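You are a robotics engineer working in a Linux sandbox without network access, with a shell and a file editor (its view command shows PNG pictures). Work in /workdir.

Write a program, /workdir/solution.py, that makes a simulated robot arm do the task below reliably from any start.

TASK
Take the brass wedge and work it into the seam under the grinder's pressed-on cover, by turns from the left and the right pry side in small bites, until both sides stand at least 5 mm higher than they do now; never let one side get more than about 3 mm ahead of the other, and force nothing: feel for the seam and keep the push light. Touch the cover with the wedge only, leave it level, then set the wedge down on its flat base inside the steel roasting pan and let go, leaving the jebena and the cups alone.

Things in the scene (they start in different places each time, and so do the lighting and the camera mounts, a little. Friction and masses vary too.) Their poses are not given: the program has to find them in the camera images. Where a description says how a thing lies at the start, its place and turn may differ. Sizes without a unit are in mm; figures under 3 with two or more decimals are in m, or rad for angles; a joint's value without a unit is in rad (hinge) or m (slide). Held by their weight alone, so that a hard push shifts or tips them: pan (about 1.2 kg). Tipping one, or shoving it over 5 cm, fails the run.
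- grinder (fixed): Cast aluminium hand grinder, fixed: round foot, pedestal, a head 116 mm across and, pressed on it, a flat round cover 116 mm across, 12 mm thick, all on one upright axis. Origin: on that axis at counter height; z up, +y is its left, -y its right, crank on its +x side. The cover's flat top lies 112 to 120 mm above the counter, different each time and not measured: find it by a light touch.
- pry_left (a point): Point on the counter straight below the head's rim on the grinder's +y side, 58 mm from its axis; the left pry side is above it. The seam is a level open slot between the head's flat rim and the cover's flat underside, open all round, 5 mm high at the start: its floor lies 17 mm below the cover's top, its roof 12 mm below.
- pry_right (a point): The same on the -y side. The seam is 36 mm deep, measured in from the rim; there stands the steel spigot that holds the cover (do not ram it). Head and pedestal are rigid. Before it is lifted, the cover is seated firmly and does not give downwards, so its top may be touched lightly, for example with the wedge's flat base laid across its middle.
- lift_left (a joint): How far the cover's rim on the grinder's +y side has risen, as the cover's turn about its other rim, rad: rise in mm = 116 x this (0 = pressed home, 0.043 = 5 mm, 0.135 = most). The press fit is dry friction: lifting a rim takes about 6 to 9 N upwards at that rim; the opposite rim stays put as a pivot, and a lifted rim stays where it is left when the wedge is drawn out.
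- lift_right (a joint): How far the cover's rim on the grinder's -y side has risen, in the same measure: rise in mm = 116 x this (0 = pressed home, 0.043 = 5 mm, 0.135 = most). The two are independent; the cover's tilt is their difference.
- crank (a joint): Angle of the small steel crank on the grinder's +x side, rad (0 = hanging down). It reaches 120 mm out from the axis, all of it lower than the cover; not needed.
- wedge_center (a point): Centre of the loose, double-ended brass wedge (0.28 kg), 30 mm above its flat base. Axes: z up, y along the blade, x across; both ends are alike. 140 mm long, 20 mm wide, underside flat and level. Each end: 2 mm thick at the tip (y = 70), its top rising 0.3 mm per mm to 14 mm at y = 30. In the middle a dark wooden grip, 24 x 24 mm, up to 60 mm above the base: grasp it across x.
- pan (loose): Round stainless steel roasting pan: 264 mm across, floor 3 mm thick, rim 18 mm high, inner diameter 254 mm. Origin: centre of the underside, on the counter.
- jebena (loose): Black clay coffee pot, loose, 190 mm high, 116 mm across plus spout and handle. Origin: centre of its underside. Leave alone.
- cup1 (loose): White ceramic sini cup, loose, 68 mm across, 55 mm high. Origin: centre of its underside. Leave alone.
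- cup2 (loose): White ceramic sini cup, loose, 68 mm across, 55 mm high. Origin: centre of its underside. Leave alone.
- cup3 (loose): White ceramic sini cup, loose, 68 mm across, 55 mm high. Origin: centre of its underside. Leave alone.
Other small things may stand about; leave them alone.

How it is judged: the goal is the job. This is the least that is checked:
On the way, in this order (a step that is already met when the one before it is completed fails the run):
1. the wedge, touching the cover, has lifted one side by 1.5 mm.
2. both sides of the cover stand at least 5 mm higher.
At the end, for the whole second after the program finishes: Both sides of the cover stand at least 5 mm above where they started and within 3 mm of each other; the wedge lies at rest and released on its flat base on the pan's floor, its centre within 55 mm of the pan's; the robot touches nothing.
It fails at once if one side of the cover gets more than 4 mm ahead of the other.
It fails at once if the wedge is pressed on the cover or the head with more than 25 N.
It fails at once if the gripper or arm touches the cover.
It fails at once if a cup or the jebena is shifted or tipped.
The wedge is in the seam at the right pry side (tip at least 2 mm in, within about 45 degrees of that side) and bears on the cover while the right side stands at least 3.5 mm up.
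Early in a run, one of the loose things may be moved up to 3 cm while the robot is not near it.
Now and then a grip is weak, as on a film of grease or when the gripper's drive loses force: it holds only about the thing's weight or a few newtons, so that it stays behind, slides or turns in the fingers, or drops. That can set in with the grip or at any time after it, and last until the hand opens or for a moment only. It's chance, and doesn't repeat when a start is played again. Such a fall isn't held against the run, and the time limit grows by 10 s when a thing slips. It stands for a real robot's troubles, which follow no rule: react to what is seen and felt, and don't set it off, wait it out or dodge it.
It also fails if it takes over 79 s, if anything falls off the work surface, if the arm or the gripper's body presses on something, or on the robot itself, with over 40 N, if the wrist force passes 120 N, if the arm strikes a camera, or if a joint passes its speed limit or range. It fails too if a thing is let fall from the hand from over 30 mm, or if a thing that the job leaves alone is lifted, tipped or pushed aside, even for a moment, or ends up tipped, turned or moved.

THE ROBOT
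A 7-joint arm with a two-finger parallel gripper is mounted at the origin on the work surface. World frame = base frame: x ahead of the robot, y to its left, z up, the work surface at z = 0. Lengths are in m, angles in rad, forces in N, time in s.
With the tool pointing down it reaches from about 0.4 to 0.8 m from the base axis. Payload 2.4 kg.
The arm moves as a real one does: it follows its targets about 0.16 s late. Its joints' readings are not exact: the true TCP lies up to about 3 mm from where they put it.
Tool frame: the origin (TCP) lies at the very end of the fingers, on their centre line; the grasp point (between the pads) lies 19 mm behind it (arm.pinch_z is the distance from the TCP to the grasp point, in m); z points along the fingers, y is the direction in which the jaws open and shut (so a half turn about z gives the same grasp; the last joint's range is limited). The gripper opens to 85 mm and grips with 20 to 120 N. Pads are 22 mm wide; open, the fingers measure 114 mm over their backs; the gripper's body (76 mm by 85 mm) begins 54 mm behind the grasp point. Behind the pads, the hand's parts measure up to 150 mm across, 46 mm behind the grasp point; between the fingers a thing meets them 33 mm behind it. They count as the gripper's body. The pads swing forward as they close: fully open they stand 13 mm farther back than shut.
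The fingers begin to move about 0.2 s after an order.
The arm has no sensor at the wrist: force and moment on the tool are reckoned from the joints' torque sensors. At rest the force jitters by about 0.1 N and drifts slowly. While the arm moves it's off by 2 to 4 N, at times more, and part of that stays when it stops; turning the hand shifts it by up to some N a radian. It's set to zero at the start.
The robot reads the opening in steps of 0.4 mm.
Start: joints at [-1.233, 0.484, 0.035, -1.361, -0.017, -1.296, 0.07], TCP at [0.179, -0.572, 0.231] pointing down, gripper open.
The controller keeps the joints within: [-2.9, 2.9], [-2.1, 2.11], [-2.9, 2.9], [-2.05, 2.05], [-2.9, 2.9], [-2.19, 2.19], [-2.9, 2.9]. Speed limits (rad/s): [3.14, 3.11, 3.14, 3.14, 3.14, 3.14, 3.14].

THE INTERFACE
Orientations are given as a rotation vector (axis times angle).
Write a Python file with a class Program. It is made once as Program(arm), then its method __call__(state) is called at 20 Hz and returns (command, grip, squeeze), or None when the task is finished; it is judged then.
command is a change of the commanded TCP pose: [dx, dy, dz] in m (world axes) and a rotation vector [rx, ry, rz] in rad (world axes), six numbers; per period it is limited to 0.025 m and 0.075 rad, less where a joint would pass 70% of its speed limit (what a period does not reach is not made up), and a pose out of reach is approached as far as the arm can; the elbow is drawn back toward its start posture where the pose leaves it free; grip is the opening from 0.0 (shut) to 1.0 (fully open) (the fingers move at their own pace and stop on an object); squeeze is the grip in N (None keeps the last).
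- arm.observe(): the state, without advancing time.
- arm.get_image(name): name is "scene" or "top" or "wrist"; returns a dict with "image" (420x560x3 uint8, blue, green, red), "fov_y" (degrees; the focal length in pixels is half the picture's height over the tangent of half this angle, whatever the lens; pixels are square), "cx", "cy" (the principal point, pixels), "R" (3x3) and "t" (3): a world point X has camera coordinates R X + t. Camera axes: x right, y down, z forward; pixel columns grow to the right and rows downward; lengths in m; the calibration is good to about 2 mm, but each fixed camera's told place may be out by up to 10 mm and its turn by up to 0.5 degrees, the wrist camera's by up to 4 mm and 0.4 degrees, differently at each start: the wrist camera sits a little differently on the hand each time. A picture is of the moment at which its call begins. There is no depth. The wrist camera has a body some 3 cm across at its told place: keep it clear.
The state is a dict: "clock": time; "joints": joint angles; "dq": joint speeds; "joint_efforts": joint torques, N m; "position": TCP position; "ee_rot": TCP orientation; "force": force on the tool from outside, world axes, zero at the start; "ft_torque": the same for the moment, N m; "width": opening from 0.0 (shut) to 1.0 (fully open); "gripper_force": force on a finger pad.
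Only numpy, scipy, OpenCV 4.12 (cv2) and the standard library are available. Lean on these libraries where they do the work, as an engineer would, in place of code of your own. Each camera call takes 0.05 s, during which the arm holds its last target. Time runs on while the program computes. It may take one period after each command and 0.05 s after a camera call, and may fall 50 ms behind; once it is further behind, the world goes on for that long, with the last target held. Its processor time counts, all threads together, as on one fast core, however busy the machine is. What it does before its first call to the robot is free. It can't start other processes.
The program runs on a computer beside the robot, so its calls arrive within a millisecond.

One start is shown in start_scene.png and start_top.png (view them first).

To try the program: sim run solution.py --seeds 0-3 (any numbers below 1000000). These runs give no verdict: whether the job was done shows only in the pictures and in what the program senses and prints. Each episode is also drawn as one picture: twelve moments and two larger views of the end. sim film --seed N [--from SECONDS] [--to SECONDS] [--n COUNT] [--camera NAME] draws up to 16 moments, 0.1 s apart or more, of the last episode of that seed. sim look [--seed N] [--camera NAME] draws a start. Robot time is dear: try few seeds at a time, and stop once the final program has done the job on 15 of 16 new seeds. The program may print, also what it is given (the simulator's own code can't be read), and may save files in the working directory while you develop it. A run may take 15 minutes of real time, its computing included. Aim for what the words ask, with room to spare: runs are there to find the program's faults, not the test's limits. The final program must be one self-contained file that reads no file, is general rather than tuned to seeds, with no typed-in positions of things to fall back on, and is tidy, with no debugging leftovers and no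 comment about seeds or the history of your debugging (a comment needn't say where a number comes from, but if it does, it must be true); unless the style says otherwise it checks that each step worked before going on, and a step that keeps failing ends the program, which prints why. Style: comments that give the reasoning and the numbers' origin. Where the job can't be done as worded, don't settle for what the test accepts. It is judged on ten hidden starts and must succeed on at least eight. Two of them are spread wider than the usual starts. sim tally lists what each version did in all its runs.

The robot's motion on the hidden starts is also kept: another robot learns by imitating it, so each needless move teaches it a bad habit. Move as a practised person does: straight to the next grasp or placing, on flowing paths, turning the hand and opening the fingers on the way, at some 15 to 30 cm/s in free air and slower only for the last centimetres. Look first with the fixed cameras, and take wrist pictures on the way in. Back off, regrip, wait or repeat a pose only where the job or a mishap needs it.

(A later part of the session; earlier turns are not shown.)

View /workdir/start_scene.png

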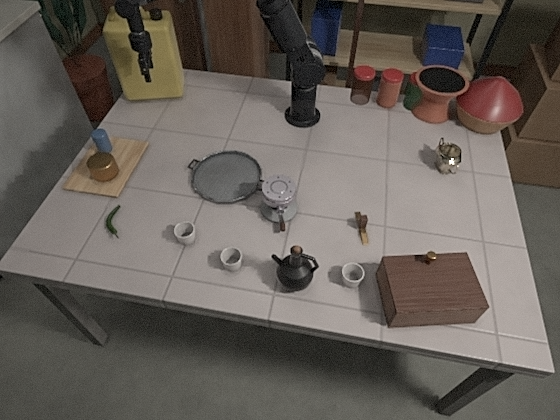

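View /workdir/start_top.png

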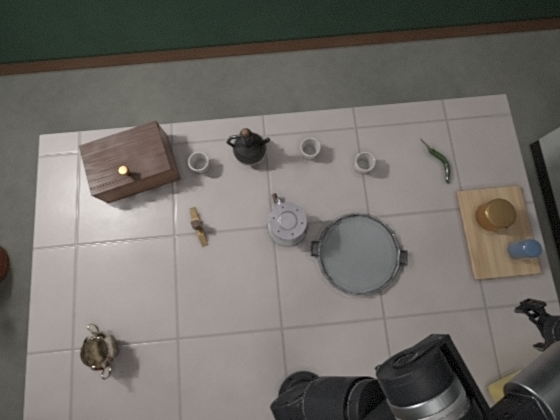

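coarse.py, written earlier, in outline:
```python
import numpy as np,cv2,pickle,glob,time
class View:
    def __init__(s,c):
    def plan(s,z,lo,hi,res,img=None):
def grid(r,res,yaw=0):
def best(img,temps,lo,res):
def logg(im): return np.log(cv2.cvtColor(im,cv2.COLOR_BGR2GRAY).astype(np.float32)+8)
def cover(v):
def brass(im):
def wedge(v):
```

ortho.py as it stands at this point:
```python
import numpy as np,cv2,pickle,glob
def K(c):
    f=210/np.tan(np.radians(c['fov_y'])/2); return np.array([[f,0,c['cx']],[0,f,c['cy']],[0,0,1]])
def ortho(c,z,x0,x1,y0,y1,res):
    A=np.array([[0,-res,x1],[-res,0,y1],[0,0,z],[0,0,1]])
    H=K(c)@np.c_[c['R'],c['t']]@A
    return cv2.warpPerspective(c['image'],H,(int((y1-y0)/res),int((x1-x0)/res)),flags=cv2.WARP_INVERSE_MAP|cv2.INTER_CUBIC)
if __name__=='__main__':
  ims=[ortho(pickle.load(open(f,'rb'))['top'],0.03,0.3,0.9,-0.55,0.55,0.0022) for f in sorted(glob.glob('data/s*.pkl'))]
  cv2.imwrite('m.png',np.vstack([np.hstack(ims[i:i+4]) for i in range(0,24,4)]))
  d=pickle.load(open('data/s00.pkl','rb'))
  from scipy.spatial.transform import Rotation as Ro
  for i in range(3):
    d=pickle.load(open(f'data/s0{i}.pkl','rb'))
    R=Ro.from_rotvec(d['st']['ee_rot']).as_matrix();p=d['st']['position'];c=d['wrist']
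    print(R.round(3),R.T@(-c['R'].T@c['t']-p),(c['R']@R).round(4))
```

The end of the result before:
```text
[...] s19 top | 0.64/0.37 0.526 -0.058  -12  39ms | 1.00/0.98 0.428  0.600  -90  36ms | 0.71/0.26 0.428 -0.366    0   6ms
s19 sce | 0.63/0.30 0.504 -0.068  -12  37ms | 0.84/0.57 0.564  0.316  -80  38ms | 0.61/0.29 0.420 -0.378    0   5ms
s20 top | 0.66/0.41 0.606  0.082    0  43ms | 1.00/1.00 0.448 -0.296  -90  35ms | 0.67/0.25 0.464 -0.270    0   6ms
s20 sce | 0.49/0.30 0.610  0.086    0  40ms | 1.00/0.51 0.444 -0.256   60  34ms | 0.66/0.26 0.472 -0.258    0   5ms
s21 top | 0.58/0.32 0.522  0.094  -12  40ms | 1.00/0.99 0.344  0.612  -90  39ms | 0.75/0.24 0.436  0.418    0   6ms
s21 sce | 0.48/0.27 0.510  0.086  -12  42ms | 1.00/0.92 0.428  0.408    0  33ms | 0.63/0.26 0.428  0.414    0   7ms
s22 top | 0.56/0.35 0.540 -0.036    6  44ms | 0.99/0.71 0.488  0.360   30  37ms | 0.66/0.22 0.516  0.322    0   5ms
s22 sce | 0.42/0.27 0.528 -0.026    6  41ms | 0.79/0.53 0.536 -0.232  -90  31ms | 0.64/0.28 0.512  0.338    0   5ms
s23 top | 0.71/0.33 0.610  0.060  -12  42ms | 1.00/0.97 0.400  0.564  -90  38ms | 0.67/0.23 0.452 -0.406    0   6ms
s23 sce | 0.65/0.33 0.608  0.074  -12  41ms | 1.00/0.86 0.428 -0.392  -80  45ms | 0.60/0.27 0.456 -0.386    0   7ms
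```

```bash
cd /workdir; cat > coarse2.py <<'E'
from coarse import *
def match(img,temps,floor):
    n=temps[0].shape[0]
    m=cv2.blur(img,(n,n)); var=np.maximum(cv2.blur(img*img,(n,n))-m*m,0)
    S=[]
    for t in temps:
        t=(t-t.mean()); t=(t/np.linalg.norm(t)).astype(np.float32)
        S.append(cv2.filter2D(img,-1,t))
    S=np.array(S)
    return S.max(0)/(n*np.sqrt(var+floor**2)),S.argmax(0)
def both(maps,lo,res):
    k=2*int(.018/res)+1
    tot=sum(cv2.dilate(m,np.ones((k,k))) for m,_ in maps)/len(maps)
    tot=cv2.GaussianBlur(tot,(0,0),1)
    _,v,_,p=cv2.minMaxLoc(tot)
    mask=np.zeros(tot.shape,np.uint8); cv2.circle(mask,p,int(.03/res),1,-1)
    out=[]
    for m,a in maps:
        _,s,_,q=cv2.minMaxLoc(m,mask); out.append((s,np.array(lo)+np.array(q)*res,a[q[1],q[0]]))
    cv2.circle(tot,p,int(.08/res),-1,-1)
    return v,tot.max(),out
def cover(vs):
    res=.002;lo=(.3,-.35);hi=(.8,.35)
    T=[];A=np.radians(np.arange(-30,30,6))
    for a in A:
        x,y=grid(.052,res,a);r=np.hypot(x,y)
        t=np.exp(-((r-.026)/.003)**2)*.5
        for k in range(6): t+=np.exp(-((x-.044*np.cos(k*np.pi/3))**2+(y-.044*np.sin(k*np.pi/3))**2)/.0035**2)
        T.append(t)
    M=[]
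    for v in vs:
        g=logg(v.plan(.116,lo,hi,res))
        d=np.minimum(cv2.morphologyEx(g,cv2.MORPH_BLACKHAT,np.ones((7,7))),.2)
        m,a=match(d,T,.01);M.append((m,A[a]))
    return both(M,lo,res)
def wedge(vs):
    res=.004;lo=(.1,-.7);hi=(.9,.7)
    T=[];A=np.radians(np.arange(-90,90,10))
    for a in A:
        x,yy=grid(.085,res,a)
        t=((abs(x)<.07)&(abs(yy)<.0105))*np.where(abs(x)<.02,.4,1)
        T.append(cv2.GaussianBlur(t,(0,0),.7))
    M=[]
    for v in vs:
        y=brass(v.plan(.008,lo,hi,res)); y=np.clip(y-np.median(y),0,.15)
        m,a=match(y,T,.005);M.append((m,A[a]))
    return both(M,lo,res)
def pan(vs):
    res=.004;lo=(.1,-.75);hi=(.95,.75)
    x,y=grid(.15,res);r=np.hypot(x,y);M=[]
    for v in vs:
        g=logg(v.plan(.015,lo,hi,res))
        d=np.minimum(cv2.morphologyEx(g,cv2.MORPH_GRADIENT,np.ones((3,3))),.4)
        M.append(match(d,[np.exp(-((r-.130)/.007)**2)],.02))
    return both(M,lo,res)
if __name__=='__main__':
  for f in sorted(glob.glob('data/s*.pkl')):
      d=pickle.load(open(f,'rb'))
      vs=[View(d[c]) for c in('top','scene')];s=f[5:8]
      for fn in(cover,wedge,pan):
        t=time.time();v,v2,o=fn(vs);s+=' | %.2f/%.2f %.3f %6.3f d%2.0f %4.0f %4.0f %3.0fms'%(v,v2,*o[0][1],1e3*np.linalg.norm(o[0][1]-o[1][1]),np.degrees(o[0][2]),np.degrees(o[1][2]),(time.time()-t)*1e3)
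      print(s)
E
python3 coarse2.py
```

```text
s00 | 0.62/0.29 0.496 -0.106 d26  -18  -18 290ms | 0.86/0.60 0.544 -0.316 d20   70   70 243ms | 0.63/0.26 0.556  0.246 d24    0    0  27ms
s01 | 0.57/0.34 0.594  0.060 d18   18   18 246ms | 0.84/0.55 0.584  0.320 d14  -20  -20 204ms | 0.68/0.23 0.504 -0.350 d29    0    0  27ms
s02 | 0.48/0.32 0.564 -0.030 d12  -12  -12 263ms | 0.85/0.63 0.552 -0.336 d16  -60  -60 210ms | 0.60/0.22 0.440  0.202 d14    0    0  26ms
s03 | 0.54/0.30 0.560  0.058 d 4    0    6 261ms | 0.87/0.62 0.504 -0.236 d11   60   60 189ms | 0.67/0.24 0.408  0.350 d11    0    0  29ms
s04 | 0.60/0.31 0.506 -0.078 d 9  -18  -12 260ms | 0.90/0.60 0.564  0.256 d 4  -90  -90 204ms | 0.63/0.20 0.532 -0.378 d13    0    0  29ms
s05 | 0.68/0.32 0.608  0.032 d 6   -6   -6 279ms | 0.84/0.55 0.588  0.256 d 8   10   10 226ms | 0.65/0.23 0.448 -0.402 d18    0    0  28ms
s06 | 0.49/0.28 0.506 -0.138 d 6   -6   -6 256ms | 0.82/0.58 0.408  0.252 d16  -10  -10 200ms | 0.57/0.24 0.404 -0.342 d13    0    0  28ms
s07 | 0.63/0.32 0.584 -0.060 d10  -12  -12 279ms | 0.80/0.57 0.480  0.380 d12  -10  -10 229ms | 0.63/0.23 0.508 -0.418 d14    0    0  29ms
s08 | 0.51/0.31 0.500 -0.010 d12   12   12 262ms | 0.86/0.63 0.584  0.220 d12   20   20 220ms | 0.63/0.33 0.488 -0.262 d13    0    0  29ms
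s09 | 0.55/0.33 0.616 -0.062 d16   12   12 261ms | 0.87/0.55 0.556 -0.400 d13   50   50 209ms | 0.61/0.33 0.540  0.350 d14    0    0  30ms
s10 | 0.62/0.28 0.454 -0.094 d11  -12  -12 263ms | 0.82/0.58 0.432 -0.288 d14   40   40 219ms | 0.65/0.25 0.520  0.286 d14    0    0  29ms
s11 | 0.53/0.30 0.536 -0.038 d10  -18  -18 228ms | 0.87/0.63 0.448 -0.316 d 9   60   60 187ms | 0.64/0.25 0.372  0.390 d 9    0    0  25ms
s12 | 0.70/0.31 0.560  0.074 d11  -12  -12 249ms | 0.85/0.56 0.428 -0.256 d16   60   60 209ms | 0.64/0.23 0.476  0.314 d20    0    0  27ms
s13 | 0.60/0.34 0.610  0.052 d12   -6   -6 243ms | 0.84/0.58 0.436 -0.284 d 4    0    0 208ms | 0.70/0.23 0.432  0.330 d 8    0    0  24ms
s14 | 0.54/0.29 0.622 -0.022 d 2   12   12 266ms | 0.86/0.59 0.416 -0.356 d 9    0    0 213ms | 0.69/0.23 0.536  0.246 d12    0    0  29ms
s15 | 0.52/0.32 0.622  0.052 d 2  -18  -18 261ms | 0.83/0.59 0.484 -0.392 d 9  -10  -10 195ms | 0.66/0.24 0.492  0.386 d12    0    0  22ms
s16 | 0.59/0.29 0.492 -0.118 d23   -6   -6 226ms | 0.81/0.59 0.392 -0.280 d34  -40  -40 202ms | 0.71/0.22 0.528  0.198 d31    0    0  25ms
s17 | 0.58/0.31 0.582 -0.028 d20   -6   -6 242ms | 0.83/0.61 0.324 -0.348 d27  -40  -40 217ms | 0.66/0.23 0.472  0.350 d20    0    0  26ms
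s18 | 0.58/0.32 0.448 -0.040 d10  -12  -12 237ms | 0.84/0.60 0.492  0.376 d14    0    0 207ms | 0.64/0.22 0.344 -0.386 d18    0    0  28ms
s19 | 0.62/0.30 0.526 -0.058 d24  -12  -12 236ms | 0.85/0.58 0.576  0.324 d14  -80  -80 230ms | 0.65/0.23 0.428 -0.366 d14    0    0  33ms
s20 | 0.59/0.29 0.606  0.082 d 6    0    0 263ms | 0.83/0.58 0.384  0.340 d16  -20  -20 224ms | 0.66/0.25 0.464 -0.270 d14    0    0  29ms
s21 | 0.55/0.29 0.522  0.094 d14  -12  -12 254ms | 0.86/0.64 0.608 -0.260 d11  -70  -70 210ms | 0.68/0.23 0.436  0.418 d 9    0    0  27ms
s22 | 0.52/0.31 0.540 -0.036 d16    6    6 256ms | 0.84/0.60 0.536 -0.244 d12  -90  -90 197ms | 0.65/0.24 0.516  0.322 d16    0    0  27ms
s23 | 0.66/0.27 0.610  0.060 d14  -12  -12 251ms | 0.86/0.59 0.396  0.396 d13  -80  -80 219ms | 0.63/0.20 0.452 -0.406 d20    0    0  24ms
```

```bash
cd /workdir; python3 - <<'E'
a=open('coarse.py').read().split('def best')[0]+'def logg'+open('coarse.py').read().split('def logg')[1].split('def cover')[0]+'def brass'+open('coarse.py').read().split('def brass')[1].split('def wedge')[0]
b=open('coarse2.py').read().replace('from coarse import *','').split("if __name__")[0]
open('base.txt','w').write(a+b+'''
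from scipy.spatial.transform import Rotation as Ro
import os
def down(yaw): return Ro.from_euler('z',yaw)*Ro.from_rotvec([np.pi,0,0])
class Base:
    def __init__(s,arm):
        s.arm=arm;s.gen=None;s.log=[];s.pics=[];s.grip=1.;s.sq=60.;s.tag=''
    def __call__(s,st):
        s.st=st
        if s.gen is None:
            s.p=np.array(st['position']);s.r=Ro.from_rotvec(st['ee_rot']);s.gen=s.run()
            x=s.r.as_matrix()[:,0];s.yaw=np.arctan2(x[1],x[0])
        s.log.append(dict(st,cmd=s.p.copy(),tag=s.tag))
        try: p,yaw=next(s.gen)
        except StopIteration:
            pickle.dump(dict(log=s.log,pics=s.pics,info=s.info),open(s.name,'wb'));return None
        r=down(yaw);c=np.r_[p-s.p,(r*s.r.inv()).as_rotvec()];s.p=np.array(p);s.r=r;s.yaw=yaw
        return c,s.grip,s.sq
    def snap(s,n='wrist'):
        st=s.arm.observe();c=s.arm.get_image(n);c['st']=st;c['tag']=s.tag;s.pics.append(c);return c
    def move(s,p,yaw,T,polar=False,snaps=0):
        p0=s.p.copy();y0=s.yaw;n=int(T*20);p=np.array(p)
        for i in range(1,n+1):
            u=i/n;u=u**3*(10-15*u+6*u*u)
            q=p0+(p-p0)*u
            if polar:
                r=np.hypot(*p0[:2])*(1-u)+np.hypot(*p[:2])*u;b=np.arctan2(p0[1],p0[0])*(1-u)+np.arctan2(p[1],p[0])*u
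                q[:2]=r*np.cos(b),r*np.sin(b)
            if snaps and i%snaps==0: s.snap()
            yield q,y0+(yaw-y0)*u
    def lin(s,d,v):
        d=np.array(d);n=int(np.linalg.norm(d)/v*20)
        for i in range(n): yield s.p+d/n,s.yaw
    def hold(s,T):
        for i in range(int(T*20)): yield s.p,s.yaw
''')
E
cat base.txt > e1.py; cat >> e1.py <<'E'
class Program(Base):
    def run(s):
        vs=[View(s.arm.get_image(c)) for c in('top','scene')]
        m=lambda o:((o[2][0][1]+o[2][1][1])/2,o[2][0][2])
        g,ga=m(cover(vs));w,wa=m(wedge(vs));s.info=dict(g=g,ga=ga,w=w,wa=wa)
        s.name='data/e1_%d.pkl'%abs(w[0]*1000);print(s.name,s.info)
        b=np.arctan2(w[1],w[0])
        yaw=min([y for y in(wa-np.pi,wa,wa+np.pi) if abs(y-b)<2.5],key=lambda y:abs(y+1.5))
        s.tag='go';yield from s.move([*w,.2],yaw,4,True,10)
        s.tag='hover';yield from s.hold(.5);s.snap()
        s.tag='down';yield from s.move([*w,.09],yaw,1.5,snaps=6)
        s.tag='low';yield from s.hold(.5);s.snap()
        s.tag='up';yield from s.move([*w,.18],yaw,1)
        s.tag='togr';yield from s.move([*g,.17],ga-np.pi/2,2.5,snaps=10)
        s.tag='gr';yield from s.hold(.7);s.snap()
        s.tag='zslow';yield from s.lin([0,0,-.015],.01)
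        s.tag='h';yield from s.hold(.7)
        s.tag='y+';yield from s.lin([0,.03,0],.015)
        s.tag='h';yield from s.hold(.7)
        s.tag='y-';yield from s.lin([0,-.03,0],.015)
        s.tag='h';yield from s.hold(.7)
        s.tag='side';yield from s.move([g[0],g[1]+.12,.15],s.yaw,1.)
        s.tag='h';yield from s.hold(.7);s.snap()
        s.tag='side';yield from s.move([g[0],g[1]-.12,.15],s.yaw,1.5)
        s.tag='h';yield from s.hold(.7);s.snap()
E
sim run e1.py --seeds 0-1; ls pics
```

```text
seed 0: ran (24.94 s, 0.19 s of it while the program computed)
  peaks (forces smoothed over 0.04 s; joint_speed as a share of its limit): {'wrist_N': 0.84, 'joint_speed': 0.2}
  printed:
    data/e1_534.pkl {'g': array([ 0.483, -0.107]), 'ga': np.float64(-0.3141592653589793), 'w': array([ 0.534, -0.318]), 'wa': np.float64(1.2217304763960306)}
seed 1: ran (24.95 s, 0.2 s of it while the program computed)
  peaks (forces smoothed over 0.04 s; joint_speed as a share of its limit): {'wrist_N': 1.94, 'joint_speed': 0.22}
  printed:
    data/e1_590.pkl {'g': array([0.601, 0.054]), 'ga': np.float64(0.3141592653589793), 'w': array([0.59 , 0.316]), 'wa': np.float64(-0.3490658503988659)}
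seed 0 drawn, picture: /workdir/pics/film_30_0.png
seed 1 drawn, picture: /workdir/pics/film_30_1.png
2 run
film_30_0.png
film_30_1.png
look_1.png
look_10.png
look_2.png
look_3.png
look_4.png
look_5.png
look_6.png
look_7.png
look_8.png
look_9.png
```

```bash
cd /workdir; cat > pl.py <<'E'
import numpy as np,cv2,pickle
def plot(t,series,name,tags=None,W=1800,H=230):
    rows=[]
    t=np.array(t)
    for title,Y in series:
        Y=np.array(Y,float).reshape(len(t),-1);im=np.full((H,W,3),255,np.uint8)
        lo,hi=np.nanmin(Y),np.nanmax(Y);hi+=1e-9
        X=lambda a:(60+(a-t[0])/(t[-1]-t[0])*(W-70))
        V=lambda y:(H-15-(y-lo)/(hi-lo)*(H-35))
        stp=10**np.floor(np.log10((hi-lo)/3));stp*=[k for k in(1,2,5,10) if (hi-lo)/stp/k<11][0]
        for y in np.arange(np.ceil(lo/stp)*stp,hi,stp):
            cv2.line(im,(60,int(V(y))),(W,int(V(y))),(225,225,225));cv2.putText(im,'%.4g'%round(y,6),(2,int(V(y))+4),0,.4,(0,0,0))
        for a in np.arange(np.ceil(t[0]),t[-1]): cv2.putText(im,'%d'%a,(int(X(a)),H-2),0,.35,(0,0,0));cv2.line(im,(int(X(a)),H-15),(int(X(a)),H-10),(0,0,0))
        if tags:
            for i in range(1,len(t)):
                if tags[i]!=tags[i-1]: cv2.line(im,(int(X(t[i])),0),(int(X(t[i])),H),(200,200,200));cv2.putText(im,tags[i],(int(X(t[i])),26+10*(i%3)),0,.35,(90,90,90))
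        for k in range(Y.shape[1]):
            cv2.polylines(im,[np.c_[X(t),V(np.nan_to_num(Y[:,k]))].astype(np.int32)],False,[(0,0,220),(0,150,0),(220,0,0),(0,150,200),(200,0,200),(0,0,0),(150,150,0)][k],1,cv2.LINE_AA)
        cv2.putText(im,title,(65,12),0,.45,(0,0,0));rows.append(im)
    cv2.imwrite(name,np.vstack(rows))
def sheet(ims,name,n=4):
    ims=list(ims)
    while len(ims)%n: ims.append(ims[0]*0)
    cv2.imwrite(name,np.vstack([np.hstack(ims[i:i+n]) for i in range(0,len(ims),n)]))
E
python3 - <<'E'
from pl import *
d=pickle.load(open('data/e1_590.pkl','rb'));L=d['log'];G=lambda k:np.array([l[k] for l in L])
plot(G('clock'),[('F',G('force')),('M',G('ft_torque')),('pos',G('position')),('err mm',np.clip(1e3*(G('position')-G('cmd')),-4,4))],'p.png',[l['tag'] for l in L])
print(len(d['pics']));sheet([c['image'] for c in d['pics'][3:]],'m.png')
print(np.diff(G('clock'))[:40].round(3))
E
```

View /workdir/p.png

View /workdir/m.png

```text
23
[0.35 0.05 0.05 0.05 0.05 0.05 0.05 0.05 0.05 0.1  0.05 0.05 0.05 0.05
 0.05 0.05 0.05 0.05 0.05 0.1  0.05 0.05 0.05 0.05 0.05 0.05 0.05 0.05
 0.05 0.1  0.05 0.05 0.05 0.05 0.05 0.05 0.05 0.05 0.05 0.1 ]
```

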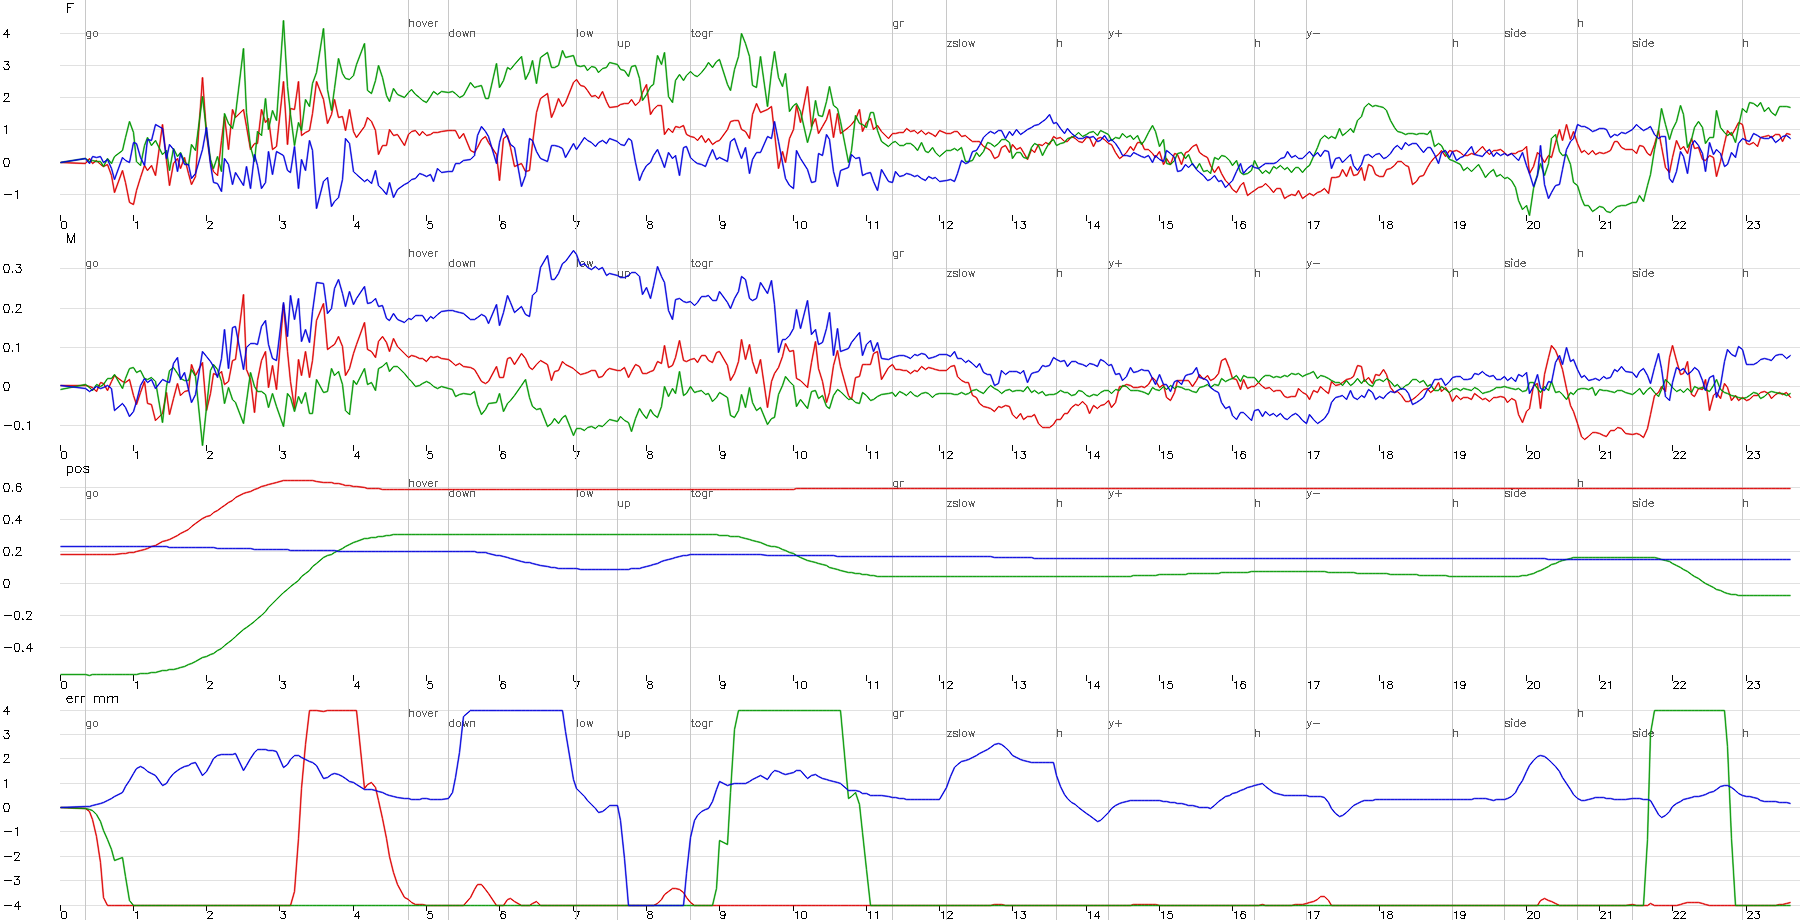

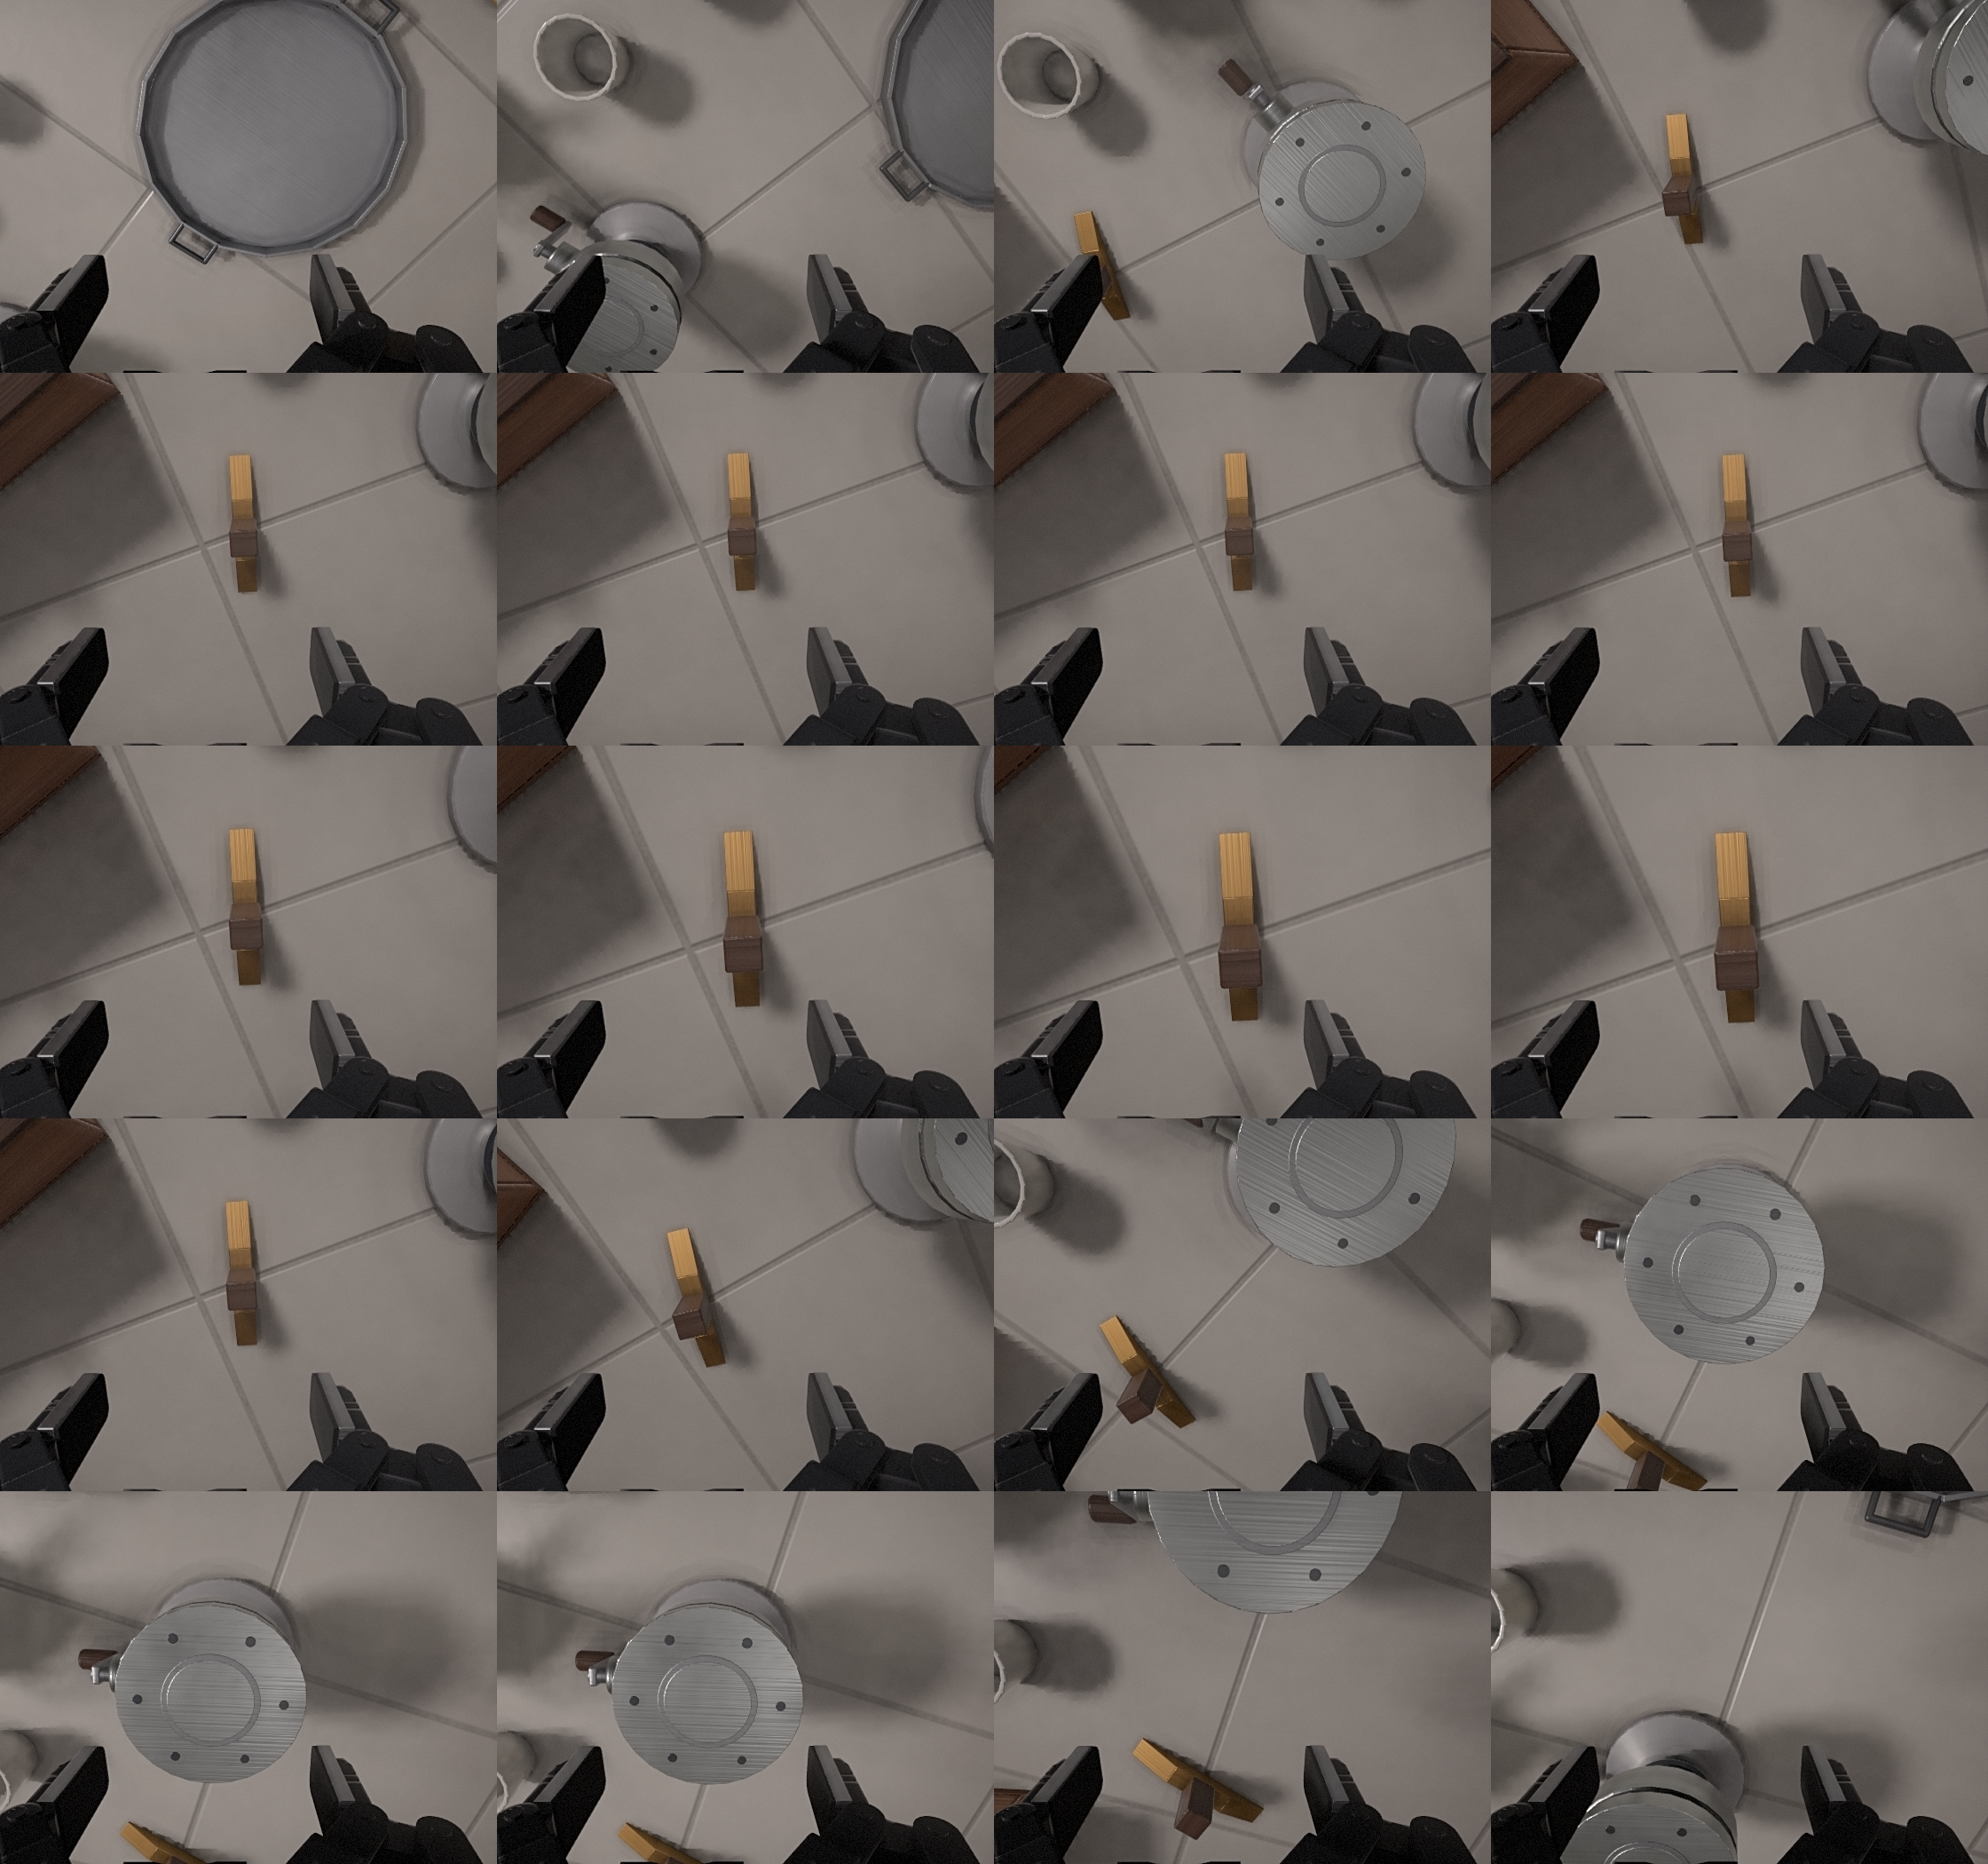

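```bash
cd /workdir; python3 - <<'E'
from pl import *
import glob
o=[]
for f in glob.glob('data/e1_*'):
    d=pickle.load(open(f,'rb'))
    for c in d['pics']:
        if c['tag']=='low': o.append(cv2.resize(c['image'][70:370,180:380],None,fx=3,fy=3,interpolation=cv2.INTER_NEAREST))
W=[pickle.load(open(f,'rb'))['wrist']['image'] for f in sorted(glob.glob('data/s*'))]
m=np.mean([cv2.cvtColor(w,cv2.COLOR_BGR2GRAY)<55 for w in W],0)
a=cv2.resize(cv2.cvtColor((m*255).astype(np.uint8),cv2.COLOR_GRAY2BGR)[270:420,:],None,fx=3,fy=3,interpolation=0)
b=[cv2.resize(cv2.convertScaleAbs(W[i][270:420],alpha=1.7),None,fx=3,fy=3,interpolation=0) for i in(0,5,9)]
cv2.imwrite('m.png',np.hstack(o));cv2.imwrite('p.png',np.vstack([a]+b))
E
```

View /workdir/m.png

View /workdir/p.png

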